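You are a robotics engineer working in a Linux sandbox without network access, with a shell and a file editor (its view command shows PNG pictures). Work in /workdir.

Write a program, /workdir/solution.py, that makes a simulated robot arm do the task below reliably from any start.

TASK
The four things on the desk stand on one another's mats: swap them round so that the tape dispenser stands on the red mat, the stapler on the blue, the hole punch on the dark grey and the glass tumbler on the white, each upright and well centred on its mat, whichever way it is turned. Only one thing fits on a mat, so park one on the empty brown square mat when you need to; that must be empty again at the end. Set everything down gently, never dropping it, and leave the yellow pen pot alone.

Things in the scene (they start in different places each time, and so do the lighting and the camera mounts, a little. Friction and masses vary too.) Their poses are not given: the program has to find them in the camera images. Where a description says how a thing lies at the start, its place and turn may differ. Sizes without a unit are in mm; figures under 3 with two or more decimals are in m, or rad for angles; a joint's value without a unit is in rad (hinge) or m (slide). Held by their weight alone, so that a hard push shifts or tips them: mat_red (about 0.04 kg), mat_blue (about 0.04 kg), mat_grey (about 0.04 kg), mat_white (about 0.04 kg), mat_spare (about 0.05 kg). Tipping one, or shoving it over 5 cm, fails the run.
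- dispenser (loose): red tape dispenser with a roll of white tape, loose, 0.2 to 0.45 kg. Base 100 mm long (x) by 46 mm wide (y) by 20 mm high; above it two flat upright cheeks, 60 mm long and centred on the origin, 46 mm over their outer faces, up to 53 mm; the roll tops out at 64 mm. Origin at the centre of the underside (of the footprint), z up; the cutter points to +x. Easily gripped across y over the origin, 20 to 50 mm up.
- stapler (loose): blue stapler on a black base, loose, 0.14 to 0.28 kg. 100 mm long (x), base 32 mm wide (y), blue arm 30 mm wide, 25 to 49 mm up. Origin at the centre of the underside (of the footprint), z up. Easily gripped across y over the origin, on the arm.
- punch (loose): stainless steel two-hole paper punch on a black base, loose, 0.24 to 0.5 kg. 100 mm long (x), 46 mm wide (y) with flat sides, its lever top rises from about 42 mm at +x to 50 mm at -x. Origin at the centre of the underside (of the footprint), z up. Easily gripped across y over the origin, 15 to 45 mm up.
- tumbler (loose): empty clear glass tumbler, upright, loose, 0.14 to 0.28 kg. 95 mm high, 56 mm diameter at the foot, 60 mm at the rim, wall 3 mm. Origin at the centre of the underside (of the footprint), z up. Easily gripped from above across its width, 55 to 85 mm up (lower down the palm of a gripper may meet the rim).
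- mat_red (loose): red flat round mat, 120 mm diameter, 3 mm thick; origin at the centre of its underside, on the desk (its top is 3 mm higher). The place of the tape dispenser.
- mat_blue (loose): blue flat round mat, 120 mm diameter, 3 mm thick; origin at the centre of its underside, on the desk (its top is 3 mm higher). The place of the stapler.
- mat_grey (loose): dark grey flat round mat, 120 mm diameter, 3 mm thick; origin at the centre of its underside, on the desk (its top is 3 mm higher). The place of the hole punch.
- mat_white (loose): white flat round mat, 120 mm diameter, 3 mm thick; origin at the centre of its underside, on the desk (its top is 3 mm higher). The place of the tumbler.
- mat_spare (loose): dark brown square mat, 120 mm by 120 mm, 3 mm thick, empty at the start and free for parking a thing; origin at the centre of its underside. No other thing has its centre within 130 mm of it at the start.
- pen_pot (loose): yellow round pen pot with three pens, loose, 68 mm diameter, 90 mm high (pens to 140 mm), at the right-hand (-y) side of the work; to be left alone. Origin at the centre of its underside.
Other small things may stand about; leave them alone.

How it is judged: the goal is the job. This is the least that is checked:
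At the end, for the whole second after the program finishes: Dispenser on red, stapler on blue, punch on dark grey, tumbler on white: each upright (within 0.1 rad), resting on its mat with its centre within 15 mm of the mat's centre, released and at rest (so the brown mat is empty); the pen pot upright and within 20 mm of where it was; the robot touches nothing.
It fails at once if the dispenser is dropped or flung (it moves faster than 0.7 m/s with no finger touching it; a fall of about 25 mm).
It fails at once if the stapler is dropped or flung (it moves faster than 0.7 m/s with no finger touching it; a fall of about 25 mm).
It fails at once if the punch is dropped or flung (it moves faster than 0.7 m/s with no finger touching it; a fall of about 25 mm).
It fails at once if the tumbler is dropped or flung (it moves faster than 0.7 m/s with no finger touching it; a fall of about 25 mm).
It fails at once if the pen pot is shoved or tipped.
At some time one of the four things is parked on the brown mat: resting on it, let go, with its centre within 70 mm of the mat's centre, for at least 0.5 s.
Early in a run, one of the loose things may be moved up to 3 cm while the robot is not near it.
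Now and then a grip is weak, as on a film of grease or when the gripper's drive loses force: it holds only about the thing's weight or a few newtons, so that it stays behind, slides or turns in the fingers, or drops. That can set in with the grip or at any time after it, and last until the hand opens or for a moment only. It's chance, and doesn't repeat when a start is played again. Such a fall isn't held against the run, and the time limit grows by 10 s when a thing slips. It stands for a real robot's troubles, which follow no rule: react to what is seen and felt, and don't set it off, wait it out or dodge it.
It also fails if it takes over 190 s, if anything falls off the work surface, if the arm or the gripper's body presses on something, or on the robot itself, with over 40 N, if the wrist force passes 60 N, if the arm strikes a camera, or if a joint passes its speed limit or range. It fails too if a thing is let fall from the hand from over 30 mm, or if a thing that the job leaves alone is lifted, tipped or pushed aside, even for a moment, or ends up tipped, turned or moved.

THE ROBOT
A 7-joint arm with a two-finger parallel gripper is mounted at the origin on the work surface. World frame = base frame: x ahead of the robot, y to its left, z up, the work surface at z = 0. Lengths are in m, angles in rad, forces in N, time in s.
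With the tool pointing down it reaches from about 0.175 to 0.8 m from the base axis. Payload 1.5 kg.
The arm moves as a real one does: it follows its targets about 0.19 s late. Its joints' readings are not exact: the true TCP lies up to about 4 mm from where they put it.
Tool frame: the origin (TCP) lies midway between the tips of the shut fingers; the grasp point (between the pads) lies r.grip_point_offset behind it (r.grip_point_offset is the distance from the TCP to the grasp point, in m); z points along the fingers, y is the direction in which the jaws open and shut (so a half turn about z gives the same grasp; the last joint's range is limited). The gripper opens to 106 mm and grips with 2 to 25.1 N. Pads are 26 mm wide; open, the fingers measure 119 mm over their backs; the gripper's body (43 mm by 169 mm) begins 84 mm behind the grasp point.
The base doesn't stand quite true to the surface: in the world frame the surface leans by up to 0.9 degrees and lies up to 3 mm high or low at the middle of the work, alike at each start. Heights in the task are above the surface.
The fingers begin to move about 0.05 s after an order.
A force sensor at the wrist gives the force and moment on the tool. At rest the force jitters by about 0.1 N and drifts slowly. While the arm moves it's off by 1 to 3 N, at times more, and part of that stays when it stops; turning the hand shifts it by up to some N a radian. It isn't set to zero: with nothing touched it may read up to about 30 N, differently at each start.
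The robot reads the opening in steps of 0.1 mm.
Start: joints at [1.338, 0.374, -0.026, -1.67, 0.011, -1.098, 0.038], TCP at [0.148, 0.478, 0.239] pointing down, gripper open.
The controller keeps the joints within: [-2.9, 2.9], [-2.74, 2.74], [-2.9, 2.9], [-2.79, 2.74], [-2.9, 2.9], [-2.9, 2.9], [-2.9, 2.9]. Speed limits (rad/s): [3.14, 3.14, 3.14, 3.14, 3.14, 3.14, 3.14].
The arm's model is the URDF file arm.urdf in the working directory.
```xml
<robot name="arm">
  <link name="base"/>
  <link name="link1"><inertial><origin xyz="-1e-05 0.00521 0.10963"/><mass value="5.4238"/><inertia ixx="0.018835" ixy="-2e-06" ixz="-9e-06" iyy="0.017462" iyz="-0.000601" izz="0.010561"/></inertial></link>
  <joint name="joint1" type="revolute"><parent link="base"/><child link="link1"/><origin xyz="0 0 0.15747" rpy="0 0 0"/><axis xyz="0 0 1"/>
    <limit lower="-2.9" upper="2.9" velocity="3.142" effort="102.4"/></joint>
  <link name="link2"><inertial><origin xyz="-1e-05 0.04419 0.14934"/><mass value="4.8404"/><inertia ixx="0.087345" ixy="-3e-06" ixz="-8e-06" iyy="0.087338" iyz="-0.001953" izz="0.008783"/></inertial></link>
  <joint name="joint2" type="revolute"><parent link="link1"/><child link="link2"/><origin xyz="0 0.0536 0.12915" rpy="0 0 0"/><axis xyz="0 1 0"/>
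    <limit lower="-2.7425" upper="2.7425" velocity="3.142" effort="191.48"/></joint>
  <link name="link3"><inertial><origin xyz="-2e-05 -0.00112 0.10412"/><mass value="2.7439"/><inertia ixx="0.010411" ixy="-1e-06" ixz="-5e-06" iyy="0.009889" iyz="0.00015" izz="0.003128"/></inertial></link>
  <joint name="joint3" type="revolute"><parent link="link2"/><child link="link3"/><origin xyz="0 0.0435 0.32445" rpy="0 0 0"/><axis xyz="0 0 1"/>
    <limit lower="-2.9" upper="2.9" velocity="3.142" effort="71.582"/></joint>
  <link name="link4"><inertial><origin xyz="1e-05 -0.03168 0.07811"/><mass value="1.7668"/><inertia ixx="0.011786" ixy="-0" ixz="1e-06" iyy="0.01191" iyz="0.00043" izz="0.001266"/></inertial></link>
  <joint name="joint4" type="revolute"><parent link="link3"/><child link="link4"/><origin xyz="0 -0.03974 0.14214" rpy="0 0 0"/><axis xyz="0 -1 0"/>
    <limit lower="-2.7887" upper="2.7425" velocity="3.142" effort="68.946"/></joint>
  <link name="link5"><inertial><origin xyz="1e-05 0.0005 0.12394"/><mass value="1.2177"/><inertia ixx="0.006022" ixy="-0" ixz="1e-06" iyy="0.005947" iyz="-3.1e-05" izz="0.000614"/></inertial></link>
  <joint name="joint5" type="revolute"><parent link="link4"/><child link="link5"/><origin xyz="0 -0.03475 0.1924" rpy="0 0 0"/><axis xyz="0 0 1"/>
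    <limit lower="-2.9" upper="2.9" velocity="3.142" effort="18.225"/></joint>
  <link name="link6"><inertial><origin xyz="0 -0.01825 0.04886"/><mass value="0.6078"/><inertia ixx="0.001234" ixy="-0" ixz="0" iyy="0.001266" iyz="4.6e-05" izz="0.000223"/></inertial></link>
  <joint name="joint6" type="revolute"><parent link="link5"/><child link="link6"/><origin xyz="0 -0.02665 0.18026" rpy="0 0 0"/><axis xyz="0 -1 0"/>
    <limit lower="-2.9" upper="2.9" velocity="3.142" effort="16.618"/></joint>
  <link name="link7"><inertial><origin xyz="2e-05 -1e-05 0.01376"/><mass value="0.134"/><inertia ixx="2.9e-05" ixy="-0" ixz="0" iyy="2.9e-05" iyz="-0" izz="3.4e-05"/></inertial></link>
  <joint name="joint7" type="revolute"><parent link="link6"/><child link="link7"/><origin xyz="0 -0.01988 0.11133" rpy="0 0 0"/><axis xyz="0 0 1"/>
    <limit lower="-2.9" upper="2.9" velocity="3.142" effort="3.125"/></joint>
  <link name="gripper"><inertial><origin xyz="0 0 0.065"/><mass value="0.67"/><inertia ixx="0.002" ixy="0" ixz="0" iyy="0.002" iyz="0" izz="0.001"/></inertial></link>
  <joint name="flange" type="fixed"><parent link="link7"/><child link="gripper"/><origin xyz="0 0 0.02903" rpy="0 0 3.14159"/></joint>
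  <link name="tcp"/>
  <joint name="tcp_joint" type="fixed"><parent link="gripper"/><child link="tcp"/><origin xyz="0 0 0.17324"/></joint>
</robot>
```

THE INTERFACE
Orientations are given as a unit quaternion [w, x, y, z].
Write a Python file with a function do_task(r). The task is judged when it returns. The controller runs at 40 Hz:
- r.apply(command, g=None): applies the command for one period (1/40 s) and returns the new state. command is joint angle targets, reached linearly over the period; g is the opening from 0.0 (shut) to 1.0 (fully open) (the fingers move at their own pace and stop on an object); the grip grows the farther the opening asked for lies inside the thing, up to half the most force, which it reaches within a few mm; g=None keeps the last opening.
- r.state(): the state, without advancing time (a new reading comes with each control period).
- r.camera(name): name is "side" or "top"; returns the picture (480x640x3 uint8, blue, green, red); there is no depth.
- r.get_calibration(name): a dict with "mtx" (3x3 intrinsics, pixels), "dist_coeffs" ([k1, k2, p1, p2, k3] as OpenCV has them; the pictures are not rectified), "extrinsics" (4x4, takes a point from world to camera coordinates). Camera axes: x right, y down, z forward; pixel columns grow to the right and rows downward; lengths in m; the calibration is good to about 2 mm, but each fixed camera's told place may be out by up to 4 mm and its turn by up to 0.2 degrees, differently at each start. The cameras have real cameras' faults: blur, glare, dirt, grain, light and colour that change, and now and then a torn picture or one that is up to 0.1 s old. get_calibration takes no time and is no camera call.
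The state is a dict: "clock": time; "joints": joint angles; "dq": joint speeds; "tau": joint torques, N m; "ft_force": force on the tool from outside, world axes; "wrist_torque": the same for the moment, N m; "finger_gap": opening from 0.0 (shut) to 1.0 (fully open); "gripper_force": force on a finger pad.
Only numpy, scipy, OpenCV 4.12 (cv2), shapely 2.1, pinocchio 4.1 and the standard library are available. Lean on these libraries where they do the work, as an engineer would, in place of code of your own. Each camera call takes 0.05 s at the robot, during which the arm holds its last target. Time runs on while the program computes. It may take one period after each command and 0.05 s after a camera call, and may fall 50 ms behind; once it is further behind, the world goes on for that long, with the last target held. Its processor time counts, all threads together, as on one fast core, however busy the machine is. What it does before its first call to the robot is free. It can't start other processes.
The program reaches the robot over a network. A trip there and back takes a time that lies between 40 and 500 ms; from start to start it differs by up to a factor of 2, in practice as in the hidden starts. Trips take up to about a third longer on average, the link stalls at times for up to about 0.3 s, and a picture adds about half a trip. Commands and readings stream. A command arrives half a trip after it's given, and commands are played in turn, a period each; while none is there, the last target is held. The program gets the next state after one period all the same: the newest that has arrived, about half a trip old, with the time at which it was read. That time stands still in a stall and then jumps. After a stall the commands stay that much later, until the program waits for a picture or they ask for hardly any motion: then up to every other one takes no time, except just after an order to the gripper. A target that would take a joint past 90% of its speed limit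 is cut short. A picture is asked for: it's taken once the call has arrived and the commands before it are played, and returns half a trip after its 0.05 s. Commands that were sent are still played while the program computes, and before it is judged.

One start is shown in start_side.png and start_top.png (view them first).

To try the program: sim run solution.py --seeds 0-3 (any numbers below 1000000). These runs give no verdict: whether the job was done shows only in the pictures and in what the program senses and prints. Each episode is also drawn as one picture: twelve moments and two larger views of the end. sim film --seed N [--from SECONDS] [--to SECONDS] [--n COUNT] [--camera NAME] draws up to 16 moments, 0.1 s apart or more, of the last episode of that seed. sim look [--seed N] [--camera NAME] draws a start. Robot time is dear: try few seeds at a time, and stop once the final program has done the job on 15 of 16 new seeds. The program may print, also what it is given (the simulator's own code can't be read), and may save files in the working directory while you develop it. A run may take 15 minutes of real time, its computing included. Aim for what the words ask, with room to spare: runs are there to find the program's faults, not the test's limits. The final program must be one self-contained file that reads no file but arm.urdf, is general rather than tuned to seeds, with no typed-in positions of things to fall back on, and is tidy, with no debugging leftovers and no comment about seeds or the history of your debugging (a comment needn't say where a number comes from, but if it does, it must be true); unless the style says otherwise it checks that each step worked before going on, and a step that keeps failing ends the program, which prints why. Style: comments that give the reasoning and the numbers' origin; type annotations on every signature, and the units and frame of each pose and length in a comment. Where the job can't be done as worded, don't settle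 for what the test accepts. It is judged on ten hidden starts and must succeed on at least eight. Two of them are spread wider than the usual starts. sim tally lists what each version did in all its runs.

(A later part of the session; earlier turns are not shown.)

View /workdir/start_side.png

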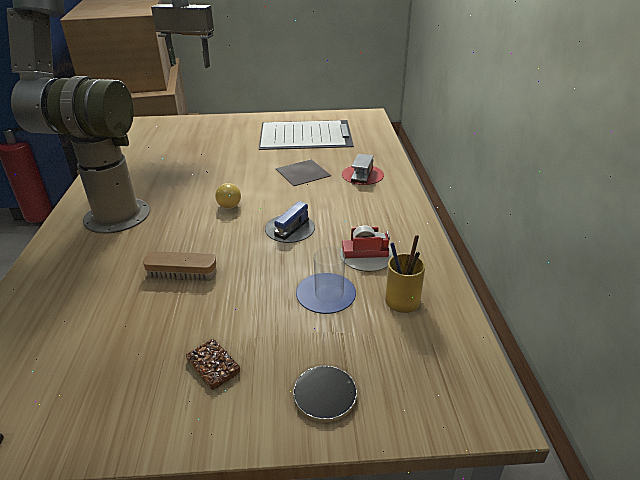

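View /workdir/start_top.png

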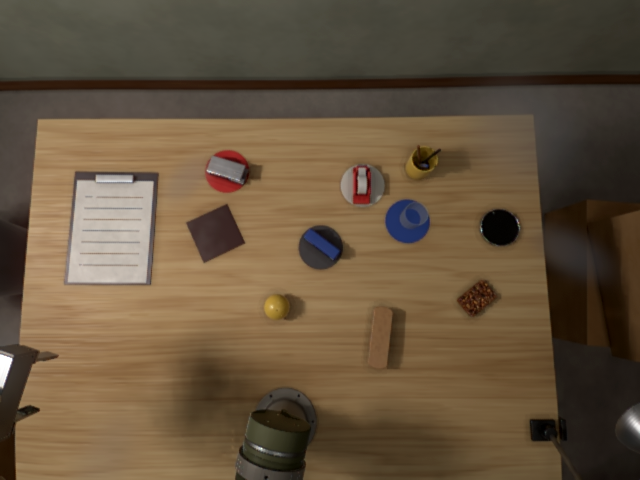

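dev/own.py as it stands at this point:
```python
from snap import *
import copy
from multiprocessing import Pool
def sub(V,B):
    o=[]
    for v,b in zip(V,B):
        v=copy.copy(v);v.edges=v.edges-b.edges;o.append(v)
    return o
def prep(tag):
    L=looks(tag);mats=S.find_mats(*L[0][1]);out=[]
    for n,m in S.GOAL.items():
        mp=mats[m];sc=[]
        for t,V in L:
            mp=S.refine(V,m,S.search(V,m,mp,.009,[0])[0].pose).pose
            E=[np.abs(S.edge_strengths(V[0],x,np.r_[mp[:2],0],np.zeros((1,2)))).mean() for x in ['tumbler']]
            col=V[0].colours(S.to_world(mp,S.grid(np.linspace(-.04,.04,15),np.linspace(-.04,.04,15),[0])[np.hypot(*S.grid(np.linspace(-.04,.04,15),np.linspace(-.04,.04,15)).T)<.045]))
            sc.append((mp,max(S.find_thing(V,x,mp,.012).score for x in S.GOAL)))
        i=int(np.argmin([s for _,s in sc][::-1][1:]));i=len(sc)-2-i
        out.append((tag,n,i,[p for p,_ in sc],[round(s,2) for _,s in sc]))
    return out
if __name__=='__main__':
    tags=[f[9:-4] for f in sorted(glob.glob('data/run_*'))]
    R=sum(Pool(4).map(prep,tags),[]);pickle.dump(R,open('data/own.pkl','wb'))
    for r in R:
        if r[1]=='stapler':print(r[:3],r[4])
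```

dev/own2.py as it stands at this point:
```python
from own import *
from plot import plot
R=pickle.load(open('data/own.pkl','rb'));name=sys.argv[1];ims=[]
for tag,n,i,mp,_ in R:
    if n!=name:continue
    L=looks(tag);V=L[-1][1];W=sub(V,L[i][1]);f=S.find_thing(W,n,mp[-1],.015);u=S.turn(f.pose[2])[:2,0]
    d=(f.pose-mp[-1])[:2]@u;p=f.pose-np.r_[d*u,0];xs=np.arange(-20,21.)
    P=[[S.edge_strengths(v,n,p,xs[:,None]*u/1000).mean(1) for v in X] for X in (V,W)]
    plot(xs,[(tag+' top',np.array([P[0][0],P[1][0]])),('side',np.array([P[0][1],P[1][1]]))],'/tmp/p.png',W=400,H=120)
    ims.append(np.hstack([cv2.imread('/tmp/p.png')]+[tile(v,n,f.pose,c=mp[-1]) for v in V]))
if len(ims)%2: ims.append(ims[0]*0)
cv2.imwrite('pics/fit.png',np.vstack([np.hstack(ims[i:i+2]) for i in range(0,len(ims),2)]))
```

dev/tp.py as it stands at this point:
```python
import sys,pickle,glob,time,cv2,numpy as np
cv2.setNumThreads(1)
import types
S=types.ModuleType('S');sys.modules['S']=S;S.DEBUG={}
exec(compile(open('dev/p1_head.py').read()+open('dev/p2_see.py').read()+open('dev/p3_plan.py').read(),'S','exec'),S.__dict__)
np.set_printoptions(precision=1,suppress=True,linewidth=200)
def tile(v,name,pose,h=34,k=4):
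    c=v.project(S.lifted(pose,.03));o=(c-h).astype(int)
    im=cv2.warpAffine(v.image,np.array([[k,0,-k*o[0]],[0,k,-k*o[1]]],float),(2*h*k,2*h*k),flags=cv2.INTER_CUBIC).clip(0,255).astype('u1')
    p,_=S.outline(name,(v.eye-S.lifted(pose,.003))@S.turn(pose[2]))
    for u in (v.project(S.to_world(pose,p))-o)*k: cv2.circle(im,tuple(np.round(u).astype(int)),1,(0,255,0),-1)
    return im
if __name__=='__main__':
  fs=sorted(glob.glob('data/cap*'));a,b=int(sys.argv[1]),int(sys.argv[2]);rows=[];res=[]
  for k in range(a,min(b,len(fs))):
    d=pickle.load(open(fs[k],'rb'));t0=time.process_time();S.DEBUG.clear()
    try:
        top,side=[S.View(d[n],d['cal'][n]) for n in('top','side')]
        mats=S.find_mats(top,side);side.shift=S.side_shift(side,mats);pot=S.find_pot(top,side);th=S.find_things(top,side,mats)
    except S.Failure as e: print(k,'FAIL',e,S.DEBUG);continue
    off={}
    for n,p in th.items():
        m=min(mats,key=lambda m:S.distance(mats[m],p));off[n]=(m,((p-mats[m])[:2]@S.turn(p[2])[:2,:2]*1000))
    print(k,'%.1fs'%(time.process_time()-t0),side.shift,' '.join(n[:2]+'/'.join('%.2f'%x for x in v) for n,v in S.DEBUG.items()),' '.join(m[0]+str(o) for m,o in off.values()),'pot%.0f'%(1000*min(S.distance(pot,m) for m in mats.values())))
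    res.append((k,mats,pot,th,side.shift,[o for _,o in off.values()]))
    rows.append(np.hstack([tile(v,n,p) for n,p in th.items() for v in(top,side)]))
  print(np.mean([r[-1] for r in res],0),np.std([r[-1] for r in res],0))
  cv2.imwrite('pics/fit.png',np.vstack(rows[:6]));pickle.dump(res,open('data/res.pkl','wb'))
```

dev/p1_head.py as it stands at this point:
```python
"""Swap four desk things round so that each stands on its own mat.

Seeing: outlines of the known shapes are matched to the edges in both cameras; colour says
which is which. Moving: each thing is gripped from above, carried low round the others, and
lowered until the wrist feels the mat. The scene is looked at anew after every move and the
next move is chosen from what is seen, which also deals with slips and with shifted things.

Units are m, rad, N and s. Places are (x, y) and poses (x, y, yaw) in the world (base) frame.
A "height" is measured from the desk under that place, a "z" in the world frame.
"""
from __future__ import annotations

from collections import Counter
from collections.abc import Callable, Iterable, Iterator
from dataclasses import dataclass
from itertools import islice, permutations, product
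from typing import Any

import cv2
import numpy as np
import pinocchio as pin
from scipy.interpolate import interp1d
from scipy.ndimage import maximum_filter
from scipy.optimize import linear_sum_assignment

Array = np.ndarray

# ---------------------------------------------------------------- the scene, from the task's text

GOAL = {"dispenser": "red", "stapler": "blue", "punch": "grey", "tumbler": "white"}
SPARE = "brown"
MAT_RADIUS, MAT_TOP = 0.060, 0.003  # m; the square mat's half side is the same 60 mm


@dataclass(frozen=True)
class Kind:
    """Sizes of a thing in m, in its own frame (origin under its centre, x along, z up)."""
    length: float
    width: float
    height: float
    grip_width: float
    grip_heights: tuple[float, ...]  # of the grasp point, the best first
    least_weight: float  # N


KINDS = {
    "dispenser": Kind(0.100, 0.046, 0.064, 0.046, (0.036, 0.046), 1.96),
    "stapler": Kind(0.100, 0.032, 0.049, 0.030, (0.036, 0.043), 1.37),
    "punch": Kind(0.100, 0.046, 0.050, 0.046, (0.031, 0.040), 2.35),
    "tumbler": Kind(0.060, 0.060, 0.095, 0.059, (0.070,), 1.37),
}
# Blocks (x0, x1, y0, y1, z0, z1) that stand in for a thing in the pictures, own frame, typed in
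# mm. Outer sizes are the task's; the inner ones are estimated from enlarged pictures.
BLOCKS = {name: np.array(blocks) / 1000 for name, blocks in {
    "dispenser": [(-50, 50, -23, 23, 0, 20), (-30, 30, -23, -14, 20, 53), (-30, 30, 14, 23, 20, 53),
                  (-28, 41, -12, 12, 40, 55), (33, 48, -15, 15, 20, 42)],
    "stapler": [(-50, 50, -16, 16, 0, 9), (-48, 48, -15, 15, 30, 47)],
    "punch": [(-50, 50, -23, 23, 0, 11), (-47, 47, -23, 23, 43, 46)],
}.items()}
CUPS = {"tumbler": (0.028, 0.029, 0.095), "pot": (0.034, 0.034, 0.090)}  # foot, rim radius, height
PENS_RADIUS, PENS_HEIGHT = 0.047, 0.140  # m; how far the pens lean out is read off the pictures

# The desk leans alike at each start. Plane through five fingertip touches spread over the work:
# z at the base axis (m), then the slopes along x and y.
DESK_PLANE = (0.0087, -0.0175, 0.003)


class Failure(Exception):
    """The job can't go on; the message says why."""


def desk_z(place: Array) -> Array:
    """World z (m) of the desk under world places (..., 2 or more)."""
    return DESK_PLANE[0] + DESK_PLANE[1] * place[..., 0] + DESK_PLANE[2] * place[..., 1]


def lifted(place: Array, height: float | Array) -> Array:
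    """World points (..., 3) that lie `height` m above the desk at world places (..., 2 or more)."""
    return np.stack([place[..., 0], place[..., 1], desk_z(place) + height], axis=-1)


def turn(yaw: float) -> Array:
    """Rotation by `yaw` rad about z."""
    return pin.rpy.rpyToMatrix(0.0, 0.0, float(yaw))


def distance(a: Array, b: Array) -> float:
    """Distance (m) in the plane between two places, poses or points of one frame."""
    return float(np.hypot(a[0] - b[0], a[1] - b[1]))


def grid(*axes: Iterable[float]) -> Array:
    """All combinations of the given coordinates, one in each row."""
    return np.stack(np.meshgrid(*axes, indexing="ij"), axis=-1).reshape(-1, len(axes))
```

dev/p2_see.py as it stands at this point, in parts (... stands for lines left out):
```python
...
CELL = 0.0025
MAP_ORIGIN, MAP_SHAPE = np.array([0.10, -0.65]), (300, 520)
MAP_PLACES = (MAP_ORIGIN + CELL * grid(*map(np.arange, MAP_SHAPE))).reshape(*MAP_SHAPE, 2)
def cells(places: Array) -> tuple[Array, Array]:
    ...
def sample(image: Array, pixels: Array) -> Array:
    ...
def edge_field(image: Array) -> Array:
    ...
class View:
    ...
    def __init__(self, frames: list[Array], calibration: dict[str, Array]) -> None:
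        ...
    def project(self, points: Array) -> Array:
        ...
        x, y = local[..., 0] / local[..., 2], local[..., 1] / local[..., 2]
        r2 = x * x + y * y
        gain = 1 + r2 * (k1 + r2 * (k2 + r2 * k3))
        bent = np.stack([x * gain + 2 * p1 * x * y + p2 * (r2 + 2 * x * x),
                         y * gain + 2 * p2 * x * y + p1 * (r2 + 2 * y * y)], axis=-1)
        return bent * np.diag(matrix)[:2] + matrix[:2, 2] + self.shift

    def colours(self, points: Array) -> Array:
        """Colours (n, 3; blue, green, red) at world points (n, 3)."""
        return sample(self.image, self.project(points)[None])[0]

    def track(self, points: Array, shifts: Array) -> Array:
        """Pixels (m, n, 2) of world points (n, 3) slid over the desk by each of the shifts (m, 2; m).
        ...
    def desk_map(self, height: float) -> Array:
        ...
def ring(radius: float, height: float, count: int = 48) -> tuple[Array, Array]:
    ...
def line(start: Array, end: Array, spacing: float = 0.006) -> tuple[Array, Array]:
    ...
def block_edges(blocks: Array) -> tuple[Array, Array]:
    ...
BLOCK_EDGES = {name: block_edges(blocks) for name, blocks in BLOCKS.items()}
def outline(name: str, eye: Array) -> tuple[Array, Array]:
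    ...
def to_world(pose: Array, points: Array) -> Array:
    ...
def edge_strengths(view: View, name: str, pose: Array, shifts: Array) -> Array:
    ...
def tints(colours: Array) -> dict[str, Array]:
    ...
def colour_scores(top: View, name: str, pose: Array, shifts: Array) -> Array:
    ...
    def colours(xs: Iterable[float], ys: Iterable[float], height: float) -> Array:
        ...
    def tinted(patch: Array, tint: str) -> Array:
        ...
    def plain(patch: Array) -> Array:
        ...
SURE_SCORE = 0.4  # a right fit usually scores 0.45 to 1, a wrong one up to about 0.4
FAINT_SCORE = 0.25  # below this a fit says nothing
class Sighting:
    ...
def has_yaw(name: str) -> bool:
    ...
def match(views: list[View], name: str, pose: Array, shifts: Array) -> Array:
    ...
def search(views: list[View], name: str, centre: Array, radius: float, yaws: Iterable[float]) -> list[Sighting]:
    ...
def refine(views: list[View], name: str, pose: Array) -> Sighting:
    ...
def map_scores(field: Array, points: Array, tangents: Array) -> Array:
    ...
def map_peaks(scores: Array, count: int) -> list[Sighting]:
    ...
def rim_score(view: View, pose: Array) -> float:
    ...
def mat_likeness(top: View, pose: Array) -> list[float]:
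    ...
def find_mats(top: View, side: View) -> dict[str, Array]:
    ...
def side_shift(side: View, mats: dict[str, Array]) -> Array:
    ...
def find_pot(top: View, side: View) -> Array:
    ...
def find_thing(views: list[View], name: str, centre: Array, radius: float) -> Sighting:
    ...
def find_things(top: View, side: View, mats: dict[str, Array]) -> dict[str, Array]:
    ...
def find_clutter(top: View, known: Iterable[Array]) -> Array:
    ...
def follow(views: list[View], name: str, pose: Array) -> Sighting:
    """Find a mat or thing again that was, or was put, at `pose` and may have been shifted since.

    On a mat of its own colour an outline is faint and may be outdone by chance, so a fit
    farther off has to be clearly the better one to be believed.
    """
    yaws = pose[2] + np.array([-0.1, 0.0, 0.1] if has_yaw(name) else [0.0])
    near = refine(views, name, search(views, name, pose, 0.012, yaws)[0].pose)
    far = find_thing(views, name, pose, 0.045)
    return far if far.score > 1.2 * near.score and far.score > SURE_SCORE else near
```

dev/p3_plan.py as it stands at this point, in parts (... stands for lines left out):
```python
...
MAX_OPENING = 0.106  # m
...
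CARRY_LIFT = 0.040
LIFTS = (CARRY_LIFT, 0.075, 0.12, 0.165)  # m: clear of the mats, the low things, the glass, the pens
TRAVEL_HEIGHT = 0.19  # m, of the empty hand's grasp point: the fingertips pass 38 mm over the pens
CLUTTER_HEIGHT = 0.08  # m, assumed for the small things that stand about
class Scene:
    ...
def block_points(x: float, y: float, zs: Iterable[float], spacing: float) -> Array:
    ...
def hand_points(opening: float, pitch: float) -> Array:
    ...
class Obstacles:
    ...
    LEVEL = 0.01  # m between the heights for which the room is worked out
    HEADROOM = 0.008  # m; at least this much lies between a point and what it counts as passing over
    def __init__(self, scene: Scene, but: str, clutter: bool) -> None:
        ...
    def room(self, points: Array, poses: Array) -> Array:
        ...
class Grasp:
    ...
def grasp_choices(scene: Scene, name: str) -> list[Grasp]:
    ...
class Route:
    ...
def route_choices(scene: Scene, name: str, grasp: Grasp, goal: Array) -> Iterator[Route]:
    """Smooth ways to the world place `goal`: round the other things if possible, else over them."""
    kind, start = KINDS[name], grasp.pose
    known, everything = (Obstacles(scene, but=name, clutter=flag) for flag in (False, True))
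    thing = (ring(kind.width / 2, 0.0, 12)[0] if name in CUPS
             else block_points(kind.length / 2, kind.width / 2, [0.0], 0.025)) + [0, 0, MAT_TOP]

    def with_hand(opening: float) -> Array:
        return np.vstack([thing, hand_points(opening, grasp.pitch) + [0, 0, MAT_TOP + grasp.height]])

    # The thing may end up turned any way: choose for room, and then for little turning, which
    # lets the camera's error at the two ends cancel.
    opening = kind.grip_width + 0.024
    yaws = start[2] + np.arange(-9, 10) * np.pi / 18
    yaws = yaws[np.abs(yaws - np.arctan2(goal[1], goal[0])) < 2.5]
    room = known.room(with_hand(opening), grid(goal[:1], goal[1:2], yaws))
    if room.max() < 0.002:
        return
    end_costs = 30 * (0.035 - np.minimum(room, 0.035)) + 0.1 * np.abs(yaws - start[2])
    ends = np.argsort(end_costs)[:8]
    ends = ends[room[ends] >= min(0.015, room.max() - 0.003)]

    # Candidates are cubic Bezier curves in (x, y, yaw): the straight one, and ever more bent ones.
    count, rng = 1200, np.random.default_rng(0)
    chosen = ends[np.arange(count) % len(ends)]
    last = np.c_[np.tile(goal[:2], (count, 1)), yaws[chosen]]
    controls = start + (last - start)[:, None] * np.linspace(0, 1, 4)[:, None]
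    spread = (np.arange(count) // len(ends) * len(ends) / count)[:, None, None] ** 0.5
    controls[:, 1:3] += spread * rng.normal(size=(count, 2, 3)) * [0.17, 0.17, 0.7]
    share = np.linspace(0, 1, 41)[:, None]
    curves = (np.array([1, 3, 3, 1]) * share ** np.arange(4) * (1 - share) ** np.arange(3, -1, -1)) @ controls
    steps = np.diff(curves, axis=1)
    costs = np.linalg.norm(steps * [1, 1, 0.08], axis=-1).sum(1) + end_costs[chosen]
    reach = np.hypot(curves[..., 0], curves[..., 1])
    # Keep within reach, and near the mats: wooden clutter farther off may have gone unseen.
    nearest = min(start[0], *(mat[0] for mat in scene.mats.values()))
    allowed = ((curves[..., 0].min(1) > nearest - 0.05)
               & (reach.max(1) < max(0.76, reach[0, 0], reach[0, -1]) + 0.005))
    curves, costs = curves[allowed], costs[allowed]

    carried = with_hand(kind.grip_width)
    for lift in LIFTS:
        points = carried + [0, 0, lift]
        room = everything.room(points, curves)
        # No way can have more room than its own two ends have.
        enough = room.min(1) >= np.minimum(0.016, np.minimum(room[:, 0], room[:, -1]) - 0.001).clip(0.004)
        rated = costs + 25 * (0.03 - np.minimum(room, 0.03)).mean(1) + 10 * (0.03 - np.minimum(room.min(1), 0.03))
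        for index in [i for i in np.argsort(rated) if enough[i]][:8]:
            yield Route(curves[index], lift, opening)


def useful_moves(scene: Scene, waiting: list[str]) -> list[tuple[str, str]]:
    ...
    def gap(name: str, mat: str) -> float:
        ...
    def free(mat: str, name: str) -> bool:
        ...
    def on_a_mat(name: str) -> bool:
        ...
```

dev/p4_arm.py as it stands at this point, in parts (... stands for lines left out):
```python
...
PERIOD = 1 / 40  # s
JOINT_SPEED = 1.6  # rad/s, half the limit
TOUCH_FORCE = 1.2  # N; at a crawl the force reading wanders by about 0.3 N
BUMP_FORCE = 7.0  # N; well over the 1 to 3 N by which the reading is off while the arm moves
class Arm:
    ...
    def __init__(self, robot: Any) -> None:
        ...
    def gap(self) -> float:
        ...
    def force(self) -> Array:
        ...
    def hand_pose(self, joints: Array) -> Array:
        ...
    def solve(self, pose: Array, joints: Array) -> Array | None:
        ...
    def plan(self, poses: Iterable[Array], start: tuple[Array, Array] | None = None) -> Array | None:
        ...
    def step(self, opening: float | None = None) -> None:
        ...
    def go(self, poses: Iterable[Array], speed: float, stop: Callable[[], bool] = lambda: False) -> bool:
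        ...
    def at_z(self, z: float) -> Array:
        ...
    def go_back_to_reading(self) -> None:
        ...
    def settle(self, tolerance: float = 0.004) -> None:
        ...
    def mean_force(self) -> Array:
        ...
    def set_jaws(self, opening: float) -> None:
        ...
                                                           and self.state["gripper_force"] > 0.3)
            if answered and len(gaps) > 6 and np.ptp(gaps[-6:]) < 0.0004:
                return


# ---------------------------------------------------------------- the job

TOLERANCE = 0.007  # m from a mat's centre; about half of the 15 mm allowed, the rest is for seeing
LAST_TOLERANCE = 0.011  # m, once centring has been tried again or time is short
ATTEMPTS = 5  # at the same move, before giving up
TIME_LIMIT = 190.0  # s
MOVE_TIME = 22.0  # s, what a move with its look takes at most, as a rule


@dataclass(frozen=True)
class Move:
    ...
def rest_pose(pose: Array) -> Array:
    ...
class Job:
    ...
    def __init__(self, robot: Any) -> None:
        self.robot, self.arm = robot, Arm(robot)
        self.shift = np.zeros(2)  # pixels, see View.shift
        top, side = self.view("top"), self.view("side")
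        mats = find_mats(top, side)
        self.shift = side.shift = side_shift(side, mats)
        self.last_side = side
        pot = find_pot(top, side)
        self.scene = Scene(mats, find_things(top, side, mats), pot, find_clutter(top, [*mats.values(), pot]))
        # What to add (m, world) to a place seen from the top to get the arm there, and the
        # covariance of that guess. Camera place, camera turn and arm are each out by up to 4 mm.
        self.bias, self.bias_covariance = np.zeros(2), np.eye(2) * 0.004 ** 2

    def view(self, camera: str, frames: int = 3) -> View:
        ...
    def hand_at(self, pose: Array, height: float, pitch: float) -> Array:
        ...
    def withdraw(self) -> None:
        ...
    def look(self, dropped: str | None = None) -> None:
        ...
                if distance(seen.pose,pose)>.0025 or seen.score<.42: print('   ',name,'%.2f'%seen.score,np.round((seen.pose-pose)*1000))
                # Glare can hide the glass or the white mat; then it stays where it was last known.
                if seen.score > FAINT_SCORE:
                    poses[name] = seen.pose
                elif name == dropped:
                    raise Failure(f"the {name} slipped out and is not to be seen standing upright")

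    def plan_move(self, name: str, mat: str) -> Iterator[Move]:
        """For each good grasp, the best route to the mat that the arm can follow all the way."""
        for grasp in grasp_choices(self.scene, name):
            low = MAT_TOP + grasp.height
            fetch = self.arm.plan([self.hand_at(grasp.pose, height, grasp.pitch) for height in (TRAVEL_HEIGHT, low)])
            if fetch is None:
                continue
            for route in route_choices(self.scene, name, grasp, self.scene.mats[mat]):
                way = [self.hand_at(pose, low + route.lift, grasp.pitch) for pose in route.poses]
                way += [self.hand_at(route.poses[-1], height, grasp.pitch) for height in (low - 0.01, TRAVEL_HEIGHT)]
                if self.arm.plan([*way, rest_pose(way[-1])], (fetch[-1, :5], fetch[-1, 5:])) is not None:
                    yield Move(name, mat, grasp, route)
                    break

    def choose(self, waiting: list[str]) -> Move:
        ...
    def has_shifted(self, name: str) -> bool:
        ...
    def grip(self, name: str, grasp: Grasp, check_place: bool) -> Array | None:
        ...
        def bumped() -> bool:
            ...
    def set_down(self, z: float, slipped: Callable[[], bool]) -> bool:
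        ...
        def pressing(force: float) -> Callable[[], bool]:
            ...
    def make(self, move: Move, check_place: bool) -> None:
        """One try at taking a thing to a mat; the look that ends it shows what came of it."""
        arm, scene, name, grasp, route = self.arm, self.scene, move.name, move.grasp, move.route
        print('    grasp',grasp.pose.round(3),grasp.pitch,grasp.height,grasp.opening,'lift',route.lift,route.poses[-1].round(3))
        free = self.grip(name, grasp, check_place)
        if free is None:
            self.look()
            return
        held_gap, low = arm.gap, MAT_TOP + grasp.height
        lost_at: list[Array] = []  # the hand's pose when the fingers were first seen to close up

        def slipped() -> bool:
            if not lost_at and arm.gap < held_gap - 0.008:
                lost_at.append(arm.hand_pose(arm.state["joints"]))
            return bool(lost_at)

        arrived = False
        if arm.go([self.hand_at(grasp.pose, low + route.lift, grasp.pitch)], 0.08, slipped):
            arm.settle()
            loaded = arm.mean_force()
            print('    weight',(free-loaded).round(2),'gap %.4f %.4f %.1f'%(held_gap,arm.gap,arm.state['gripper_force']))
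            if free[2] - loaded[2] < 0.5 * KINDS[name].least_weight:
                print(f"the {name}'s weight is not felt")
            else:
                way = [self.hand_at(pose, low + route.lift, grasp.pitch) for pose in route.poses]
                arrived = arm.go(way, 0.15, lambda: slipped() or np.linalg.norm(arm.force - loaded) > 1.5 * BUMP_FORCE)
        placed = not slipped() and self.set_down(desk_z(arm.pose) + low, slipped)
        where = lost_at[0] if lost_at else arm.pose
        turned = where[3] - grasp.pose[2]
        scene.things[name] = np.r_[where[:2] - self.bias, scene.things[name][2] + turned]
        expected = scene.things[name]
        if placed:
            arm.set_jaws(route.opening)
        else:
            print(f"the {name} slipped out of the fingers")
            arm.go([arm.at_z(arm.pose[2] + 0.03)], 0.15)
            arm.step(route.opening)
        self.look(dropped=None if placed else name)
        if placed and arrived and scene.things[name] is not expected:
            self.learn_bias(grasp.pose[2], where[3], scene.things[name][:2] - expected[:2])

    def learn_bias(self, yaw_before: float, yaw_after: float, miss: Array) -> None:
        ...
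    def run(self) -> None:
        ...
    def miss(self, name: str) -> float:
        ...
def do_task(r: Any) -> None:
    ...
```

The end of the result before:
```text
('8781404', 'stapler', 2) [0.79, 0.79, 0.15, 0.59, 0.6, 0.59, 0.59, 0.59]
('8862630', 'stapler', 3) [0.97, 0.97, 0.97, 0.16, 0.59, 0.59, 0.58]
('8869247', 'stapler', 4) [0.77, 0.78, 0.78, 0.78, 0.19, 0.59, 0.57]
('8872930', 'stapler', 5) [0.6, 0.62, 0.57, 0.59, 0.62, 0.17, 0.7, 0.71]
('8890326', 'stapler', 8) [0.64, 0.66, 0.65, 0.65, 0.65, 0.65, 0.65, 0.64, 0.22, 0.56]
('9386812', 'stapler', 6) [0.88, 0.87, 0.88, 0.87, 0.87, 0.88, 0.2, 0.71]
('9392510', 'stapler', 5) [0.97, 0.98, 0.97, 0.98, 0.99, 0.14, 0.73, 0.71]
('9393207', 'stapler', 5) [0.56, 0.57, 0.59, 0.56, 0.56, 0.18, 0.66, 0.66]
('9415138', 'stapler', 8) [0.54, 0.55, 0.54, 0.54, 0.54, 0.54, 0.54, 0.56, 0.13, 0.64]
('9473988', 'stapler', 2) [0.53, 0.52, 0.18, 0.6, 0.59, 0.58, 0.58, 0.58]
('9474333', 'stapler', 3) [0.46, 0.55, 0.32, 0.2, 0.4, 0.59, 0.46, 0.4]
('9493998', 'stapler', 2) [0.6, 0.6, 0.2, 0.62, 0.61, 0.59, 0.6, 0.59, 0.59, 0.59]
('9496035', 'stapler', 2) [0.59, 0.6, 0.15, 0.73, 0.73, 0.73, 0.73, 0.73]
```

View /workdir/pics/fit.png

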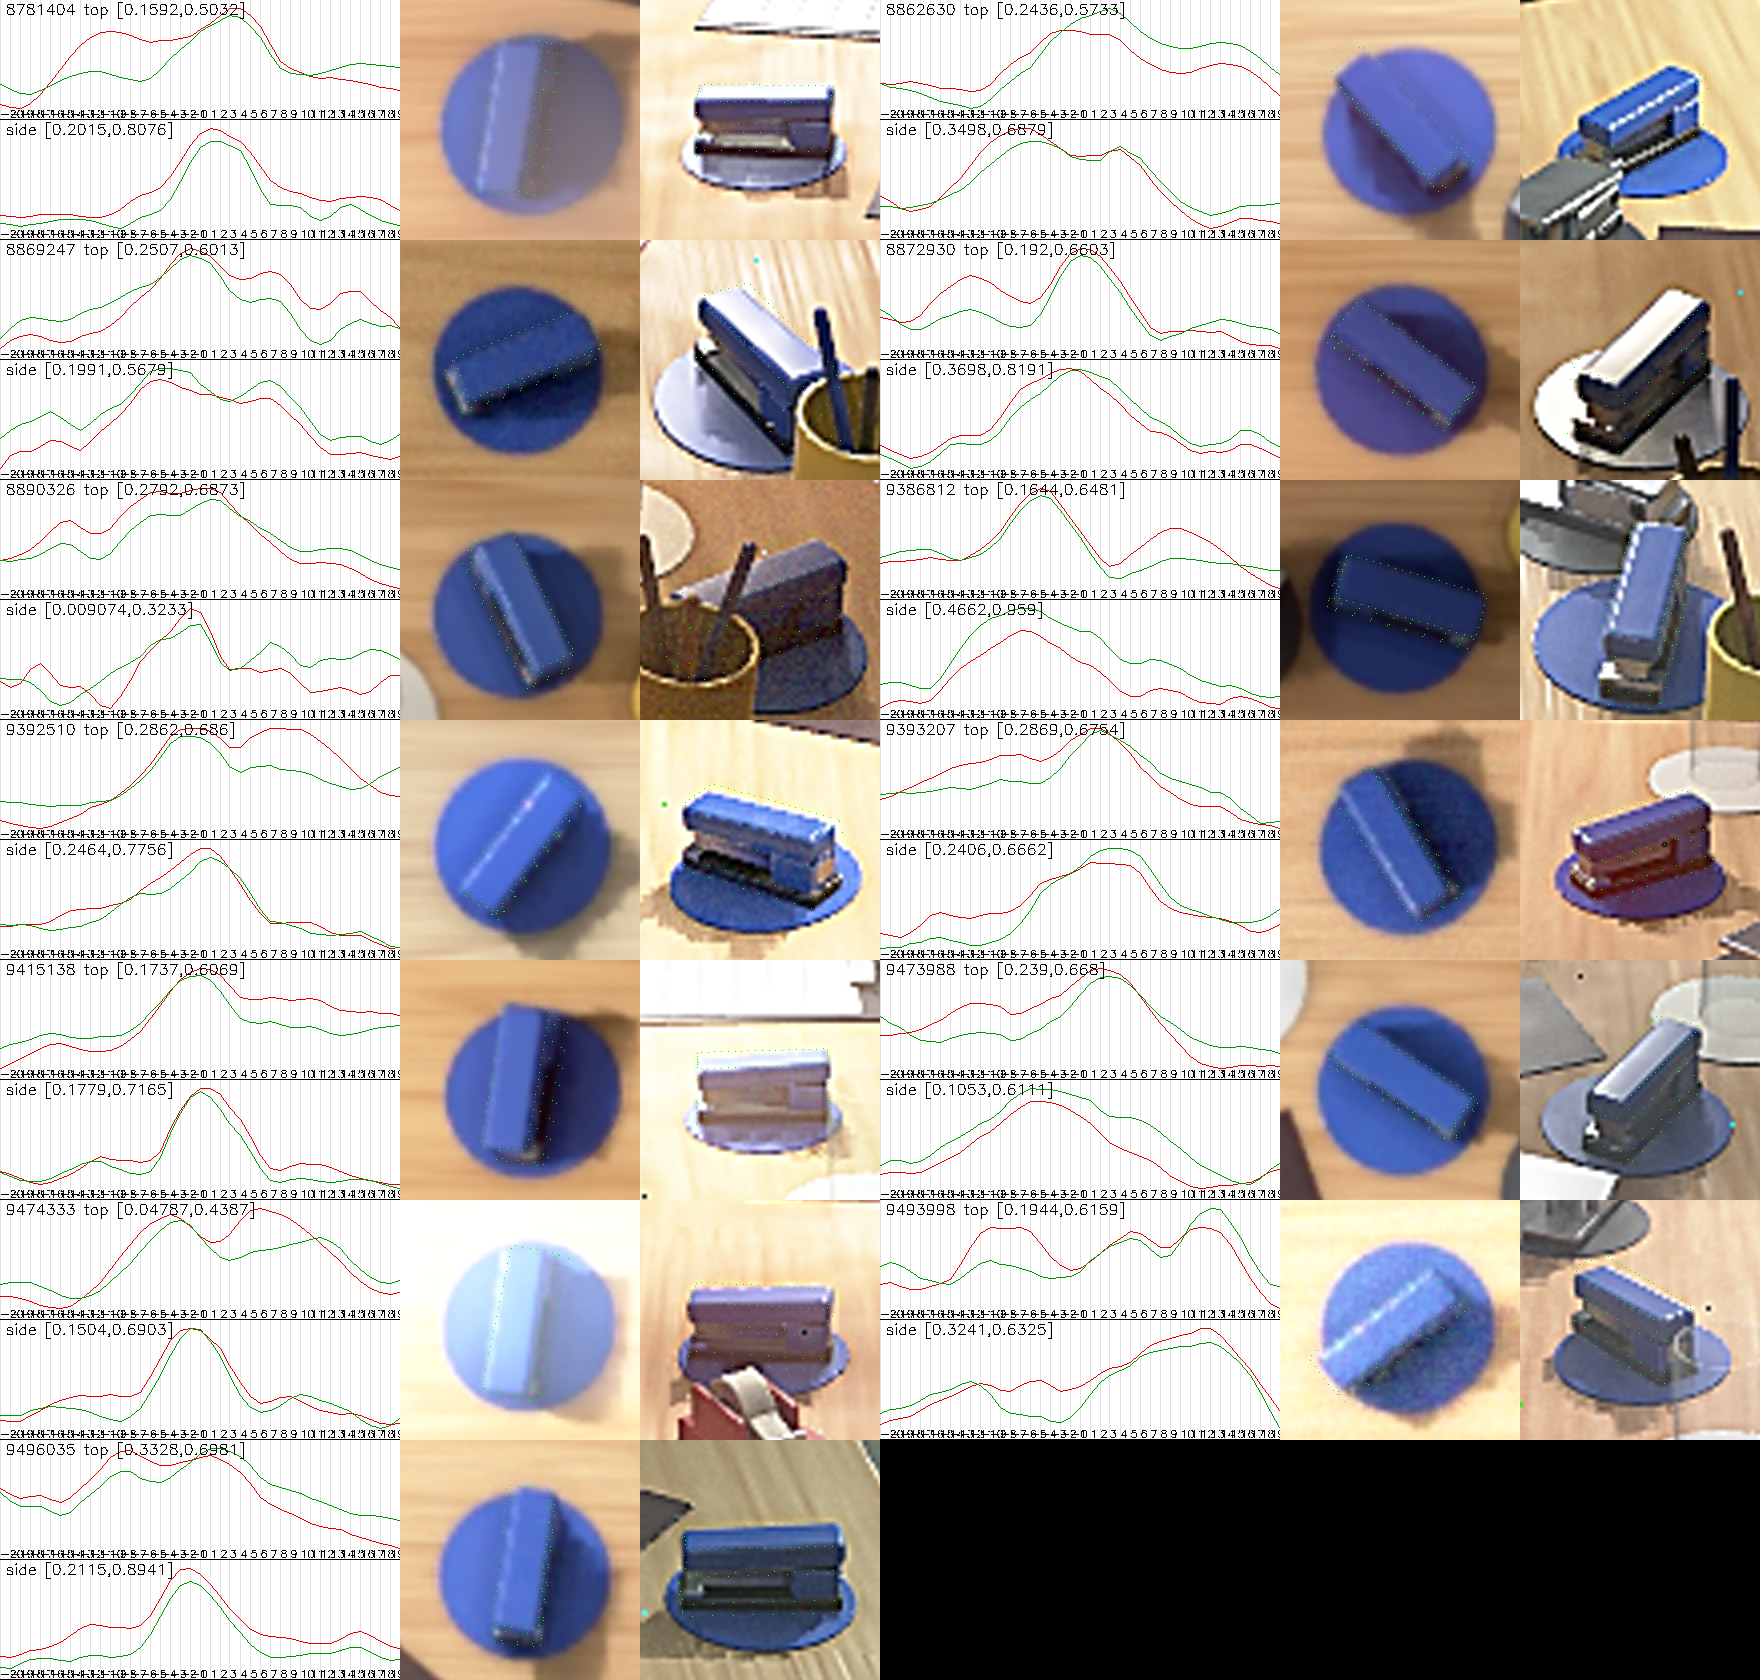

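```bash
cd /workdir; cat > dev/own3.py <<'E'
from own import *
R=pickle.load(open('data/own.pkl','rb'));np.set_printoptions(precision=1,suppress=True,linewidth=200)
C={}
for tag,n,i,mp,_ in R:
    L=C.setdefault(tag,None) or looks(tag);C[tag]=L
def ev(name,w,subt=True):
    def match(views,nm,pose,shifts):
        return np.average([S.edge_strengths(v,nm,pose,shifts).mean(1) for v in views],axis=0,weights=w)*(.2+.8*S.colour_scores(views[0],nm,pose,shifts))
    S.match=match;o=[];sc=[]
    for tag,n,i,mp,_ in R:
        if n!=name:continue
        V=C[tag][i+1][1];f=S.find_thing(sub(V,C[tag][i][1]) if subt else V,n,mp[i+1],.021);o.append((f.pose-mp[i+1])[:2]@S.turn(f.pose[2])[:2,:2]*1000);sc.append(f.score)
    o=np.array(o);print(name,w,subt,np.sqrt((o**2).mean(0)),np.hypot(*o.T),'%.2f %.2f'%(min(sc),np.mean(sc)))
for n in S.GOAL:
    ev(n,[2,1],False);ev(n,[2,1]);ev(n,[1,1])
for b in ([(-50,50,-16,16,0,9),(-48,48,-14,14,30,47)],[(-50,50,-16,16,0,9),(-48,48,-14,14,32,45)],[(-50,50,-16,16,0,9),(-48,48,-13,13,30,48)],[(-48,48,-14,14,30,46)]):
    S.BLOCKS['stapler']=np.array(b)/1000;S.BLOCK_EDGES['stapler']=S.block_edges(S.BLOCKS['stapler']);print(b);ev('stapler',[2,1]);ev('stapler',[1,1])
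E
OMP_NUM_THREADS=1 python3 dev/own3.py
```

```text
dispenser [2, 1] False [1.2 2.4] [2.1 3.6 5.1 2.  1.1 1.6 1.5 3.  1.1 1.1 1.  5.  1.6] 0.37 0.50
dispenser [2, 1] True [1.2 2.2] [4.  1.4 5.1 2.1 1.1 1.6 1.5 1.5 1.1 1.1 0.5 4.3 1.1] 0.35 0.49
dispenser [1, 1] True [5.  2.7] [ 4.1  1.4  5.4  2.   0.7  1.6  2.   1.5  1.4  0.5 18.3  4.9  0.7] 0.32 0.48
stapler [2, 1] False [2.7 2.7] [5.3 2.5 3.5 0.7 4.7 4.5 0.5 2.5 0.7 1.6 2.7 9.1 1.1] 0.34 0.62
stapler [2, 1] True [2.5 3. ] [4.9 3.6 3.5 0.7 4.5 4.5 0.5 3.5 0.5 3.5 2.5 8.9 0.7] 0.31 0.60
stapler [1, 1] True [2.4 3. ] [4.3 2.2 4.6 0.7 4.5 4.5 0.7 3.5 0.5 2.1 4.3 8.4 1.1] 0.35 0.61
punch [2, 1] False [3.4 4.7] [ 2.5  0.5  7.4  3.9  0.   0.   1.8  1.1  3.8  2.2  1.6 18.2  0.5] 0.31 0.85
punch [2, 1] True [2.8 4.6] [ 2.1  0.5  7.2  3.9  0.   0.   1.4  5.4  2.2  2.2  1.6 16.1  0.5] 0.15 0.80
punch [1, 1] True [2.3 4.7] [ 1.8  1.1  7.6  3.9  0.   0.5  1.6  0.7  3.2  1.8  2.  16.1  1.1] 0.11 0.80
tumbler [2, 1] False [2.4 4.3] [ 3.4  0.7  2.5  6.4 13.7  2.2  3.4  3.2  2.   3.9  3.6  2.5  0.5] 0.13 0.67
tumbler [2, 1] True [4.7 4.6] [ 3.4  0.5  2.5  6.  20.9  2.7  2.7  3.2  2.   3.9  3.6  2.5  0.5] 0.03 0.65
tumbler [1, 1] True [4.8 4.7] [ 3.4  0.5  2.5  6.  21.6  2.7  2.7  3.6  2.   4.2  4.   3.2  0.5] 0.05 0.62
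[(-50, 50, -16, 16, 0, 9), (-48, 48, -14, 14, 30, 47)]
stapler [2, 1] True [2.5 3.2] [5.7 1.4 3.6 0.7 5.1 4.  0.5 3.5 1.5 3.  2.2 9.5 0.7] 0.32 0.64
stapler [1, 1] True [2.5 2.9] [5.1 2.5 4.1 0.7 4.5 4.5 0.  3.5 1.5 3.  2.5 8.4 0. ] 0.36 0.65
[(-50, 50, -16, 16, 0, 9), (-48, 48, -14, 14, 32, 45)]
stapler [2, 1] True [2.4 3.3] [6.1 0.  4.1 1.  4.6 4.  1.  3.5 2.5 3.8 0.5 9.5 0.5] 0.31 0.64
stapler [1, 1] True [2.7 3.5] [7.2 0.5 4.6 1.6 3.8 4.  1.6 6.  2.5 3.2 2.1 9.5 0.5] 0.35 0.66
[(-50, 50, -16, 16, 0, 9), (-48, 48, -13, 13, 30, 48)]
stapler [2, 1] True [2.5 3.2] [5.4 1.8 3.5 0.5 5.1 4.5 0.7 3.6 1.6 3.  2.8 9.5 0.5] 0.35 0.62
stapler [1, 1] True [2.6 2.9] [5.1 1.6 3.6 0.  5.2 5.  0.5 3.6 0.7 3.  2.8 8.4 0.5] 0.39 0.64
[(-48, 48, -14, 14, 30, 46)]
stapler [2, 1] True [2.3 3.2] [6.  1.1 3.4 0.5 3.9 4.  0.  3.2 2.5 3.4 4.3 9.  1.1] 0.38 0.76
stapler [1, 1] True [2.5 3. ] [6.4 1.1 3.8 0.5 3.2 4.  0.5 5.1 2.  3.4 2.2 8.5 1.1] 0.40 0.78
```

```bash
cd /workdir; python3 - <<'E'
s=open('dev/p1_head.py').read().replace("(-48, 48, -15, 15, 30, 47)","(-48, 48, -14, 14, 30, 47)").replace("from dataclasses","from copy import copy\nfrom dataclasses");open('dev/p1_head.py','w').write(s)
s=open('dev/p2_see.py').read()
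s=s.replace('''    def colours(self''','''    def without(self, earlier: View) -> View:
        """This view with only the edges that are new since an earlier one of the same camera."""
        view = copy(self)
        view.edges = self.edges - earlier.edges
        return view

    def colours(self''').replace("far.score > 1.2 * near.score","far.score > 1.25 * near.score")
open('dev/p2_see.py','w').write(s)
s=open('dev/p3_plan.py').read()
s=s.replace('''        # No way can have more room than its own two ends have.
        enough = room.min(1) >= np.minimum(0.016, np.minimum(room[:, 0], room[:, -1]) - 0.001).clip(0.004)
''','''        # Ask for 16 mm of room; where an end has less, for more and more on the way from it.
        needed = np.minimum(room[:, :1] + 0.15 * along, room[:, -1:] + 0.15 * (along[:, -1:] - along)) - 0.003
        enough = (room >= np.minimum(needed, 0.016)).all(1)
''').replace('''    carried = with_hand''','''    along = np.pad(np.linalg.norm(np.diff(curves[..., :2], axis=1), axis=-1).cumsum(1), [(0, 0), (1, 0)])
    carried = with_hand''')
open('dev/p3_plan.py','w').write(s)
s=open('dev/p4_arm.py').read()
a=s.index('    def look(');b=s.index('    def plan_move')
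s=s[:a]+'''    def look(self, handled: str | None = None, dropped: bool = False) -> bool:
        """Bring the scene up to date; returns whether the thing just `handled` was seen."""
        self.withdraw()
        views, scene = [self.view("top"), self.view("side")], self.scene
        self.last_side = views[1]
        scene.pot = follow(views, "pot", scene.pot).pose
        for mat, pose in scene.mats.items():
            seen = follow(views, mat, pose)
            if distance(seen.pose,pose)>.0025 or seen.score<.42: print('   ',mat,'%.2f'%seen.score,np.round((seen.pose-pose)*1000))
            if seen.score > SURE_SCORE:
                scene.mats[mat] = seen.pose
        found = False
        for name, pose in scene.things.items():
            # A faint outline is drawn to the mat's rim, unless the empty mat's edges are taken off.
            bare = next((self.bare[mat] for mat in self.bare if distance(pose, scene.mats[mat]) < 0.03), None)
            used = [view.without(before) for view, before in zip(views, bare)] if bare else views
            seen = find_thing(used, name, pose, 0.075) if dropped and name == handled else follow(used, name, pose)
            if distance(seen.pose,pose)>.0025 or seen.score<.42 or name==handled: print('   ',name,'%.2f'%seen.score,np.round((seen.pose-pose)*1000))
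            # Glare can hide the glass; and what is done is not undone for the jitter of a fit.
            done = name != handled and self.miss(name) <= TOLERANCE and distance(seen.pose, pose) < LAST_TOLERANCE
            if seen.score > FAINT_SCORE and not done:
                scene.things[name] = seen.pose
                found |= name == handled
        for mat, pose in scene.mats.items():
            if all(distance(pose, thing) > 0.09 for thing in scene.things.values()):
                self.bare[mat] = views
        return found

'''+s[b:]
s=s.replace('''        self.last_side = side
''','''        self.last_side = side
        self.bare: dict[str, list[View]] = {}  # for each mat, the last views in which it was empty
''')
s=s.replace('''        self.look(dropped=None if placed else name)
        if placed and arrived and scene.things[name] is not expected:
''','''        seen = self.look(name, dropped=not placed)
        if not seen and not placed:
            raise Failure(f"the {name} slipped out and is not to be seen standing upright")
        if seen and placed and arrived:
''')
s=s.replace("TOLERANCE = 0.007  # m from a mat's centre; about half of the 15 mm allowed, the rest is for seeing","TOLERANCE = 0.009  # m from a mat's centre; the rest of the 15 mm allowed is for errors in seeing").replace("LAST_TOLERANCE = 0.011","LAST_TOLERANCE = 0.012")
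open('dev/p4_arm.py','w').write(s)
E
sh dev/mk.sh; OMP_NUM_THREADS=1 python3 dev/tplan.py 0 1 2
cat > dev/inj.py <<'E'
_go=Arm.go;CNT=[0]
def go(self,poses,speed,stop=lambda:False):
    poses=list(poses)
    if len(poses)>20:
        CNT[0]+=1
        if CNT[0] in(1,3,5,7):
            p0=self.pose.copy();L=distance(p0,poses[-1])*np.random.uniform(.3,.8);st={'n':0};g=self.gap;s0=stop
            def stop():
                if st['n'] or distance(self.pose,p0)>L:
                    st['n']+=1
                    if st['n']==1:print('    INJECT',self.pose.round(3),self.state['clock']);self.step(g+.003)
                    if st['n']==7:self.step(g-.02)
                return s0()
    return _go(self,poses,speed,stop)
Arm.go=go
E
cat dev/dbg.py dev/inj.py > dev/drop.py; sim run dev/drop.py --seeds 13-14 | grep -v -E "bias|grasp|shift"
```

```text
3.0 0.26s t d p^75/-0.5 s t
19.0 0.15s s/-0.3 p d t s
20.0 0.22s s p^75/0.3(room4) s d t d
29.0 0.17s s p^75 d/0.5 t s
58.0 0.20s d t s/-0.3 p^75 d
3.1 0.85s t d p^165/-0.7(room7) s t
7.1 0.20s d p/-0.3 d s t s
11.1 0.20s s/0.7 t s^75 p d p
19.1 0.16s t s/-0.5 p d t
20.1 0.12s s FAIL
22.1 0.17s d p/-0.3 d t s t
25.1 0.99s t s/0.7(room4) p d t
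29.1 0.18s s p^75 d/0.9 t s
40.1 0.18s t d t p s/-0.3 p
58.1 0.26s d t s^75/-0.5(room3) p^75 d
3.2 0.22s t d p^75/-0.5 s t
19.2 0.14s s/-0.3 p d t s
20.2 0.22s s p^75/0.3(room4) s d t d
29.2 0.15s s p^75 d/0.5 t s
58.2 0.15s d t s/-0.3 p^75 d
seed 13: ran (93.96 s, 6.78 s of it while the program computed)
  peaks (forces smoothed over 0.04 s; joint_speed as a share of its limit): {'wrist_N': 6.2, 'joint_speed': 0.5}
  printed:
    6 s: tumbler to the brown mat
        weight [0.13 0.3  2.79] gap 0.0589 0.0589 12.6
        INJECT [ 0.477 -0.19   0.113 -0.209  0.   ] 14.3917
    the tumbler slipped out of the fingers
        tumbler 0.41 [-8. 28.  0.]
    19 s: stapler to the blue mat
        weight [-0.03 -0.3   2.04] gap 0.0300 0.0300 12.5
        touch at -0.3
        stapler 0.70 [9. 2. 0.]
    37 s: punch to the grey mat
        weight [ 0.34 -0.07  4.72] gap 0.0459 0.0459 12.5
        INJECT [ 0.68  -0.023  0.071  0.052  0.   ] 45.9583
    the punch slipped out of the fingers
        punch 0.74 [  6. -41.  15.]
    51 s: punch to the grey mat
    the punch slipped out of the fingers
        punch 0.71 [-9. -1. 30.]
    62 s: punch to the grey mat
        weight [ 0.1  -0.17  4.43] gap 0.0467 0.0467 12.5
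        touch at 2.5
        punch 0.51 [ 1. -2.  0.]
    79 s: dispenser to the red mat
        weight [0.37 0.07 3.93] gap 0.0464 0.0464 12.4
        INJECT [0.594 0.146 0.078 1.369 0.   ] 87.5
        touch at 40.4
    the dispenser slipped out of the fingers
        red 0.80 [ 7. -2.  0.]
        white 1.10 [-2.  4.  0.]
        dispenser 0.14 [ -15.   15. -120.]
    Stopped: the dispenser slipped out and is not to be seen standing upright.
    log 9831514
seed 14: ran (142.52 s, 8.28 s of it while the program computed)
  peaks (forces smoothed over 0.04 s; joint_speed as a share of its limit): {'wrist_N': 16.88, 'joint_speed': 0.51}
  printed:
        grey 1.00 [ 0. -3.  0.]
    6 s: tumbler to the brown mat
        weight [-0.07 -0.13  2.56] gap 0.0592 0.0592 12.6
        INJECT [0.605 0.12  0.111 0.286 0.   ] 15.1417
    the tumbler slipped out of the fingers
        tumbler 0.32 [-37.  41.  -3.]
    20 s: stapler to the blue mat
        weight [0.11 0.16 2.38] gap 0.0301 0.0301 12.5
        touch at 2.3
        stapler 0.62 [  0.   4. -30.]
        tumbler 0.54 [36. -4.  0.]
    40 s: punch to the grey mat
        weight [-0.15  0.13  4.9 ] gap 0.0462 0.0461 12.5
        INJECT [ 0.454 -0.179  0.074  1.294  0.   ] 51.2333
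    the punch slipped out of the fingers
        punch 0.89 [-22.  25.  42.]
    56 s: punch to the grey mat
        weight [-0.18  0.16  5.17] gap 0.0461 0.0461 12.5
        touch at 2.5
        punch 0.88 [-1.  0.  0.]
    73 s: dispenser to the red mat
        weight [ 0.34 -0.    3.62] gap 0.0461 0.0461 12.5
        INJECT [ 0.471  0.142  0.08  -1.848  0.   ] 85.0917
    the dispenser slipped out of the fingers
        dispenser 0.71 [-15.  -5. 377.]
    91 s: tumbler to the white mat
        weight [ 0.19 -0.01  2.94] gap 0.0601 0.0601 12.4
        touch at 2.0
        tumbler 0.68 [-2. -1.  0.]
    110 s: dispenser to the red mat
        weight [-0.1  -0.12  3.92] gap 0.0461 0.0461 12.5
        INJECT [0.415 0.256 0.081 1.672 0.   ] 119.0167
        touch at 40.1
    the dispenser slipped out of the fingers
        dispenser 0.68 [-1.000e+00 -3.600e+01 -3.166e+03]
    124 s: dispenser to the red mat
        weight [0.03 0.12 3.6 ] gap 0.0461 0.0461 12.5
        touch at 0.1
        dispenser 0.57 [ -1.   9. -15.]
    Done. Off their mats' centres: dispenser 9 mm, stapler 2 mm, punch 1 mm, tumbler 2 mm
    log 9850666
seed 13 drawn, picture: /workdir/pics/film_82_13.png
seed 14 drawn, picture: /workdir/pics/film_82_14.png
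2 run
```

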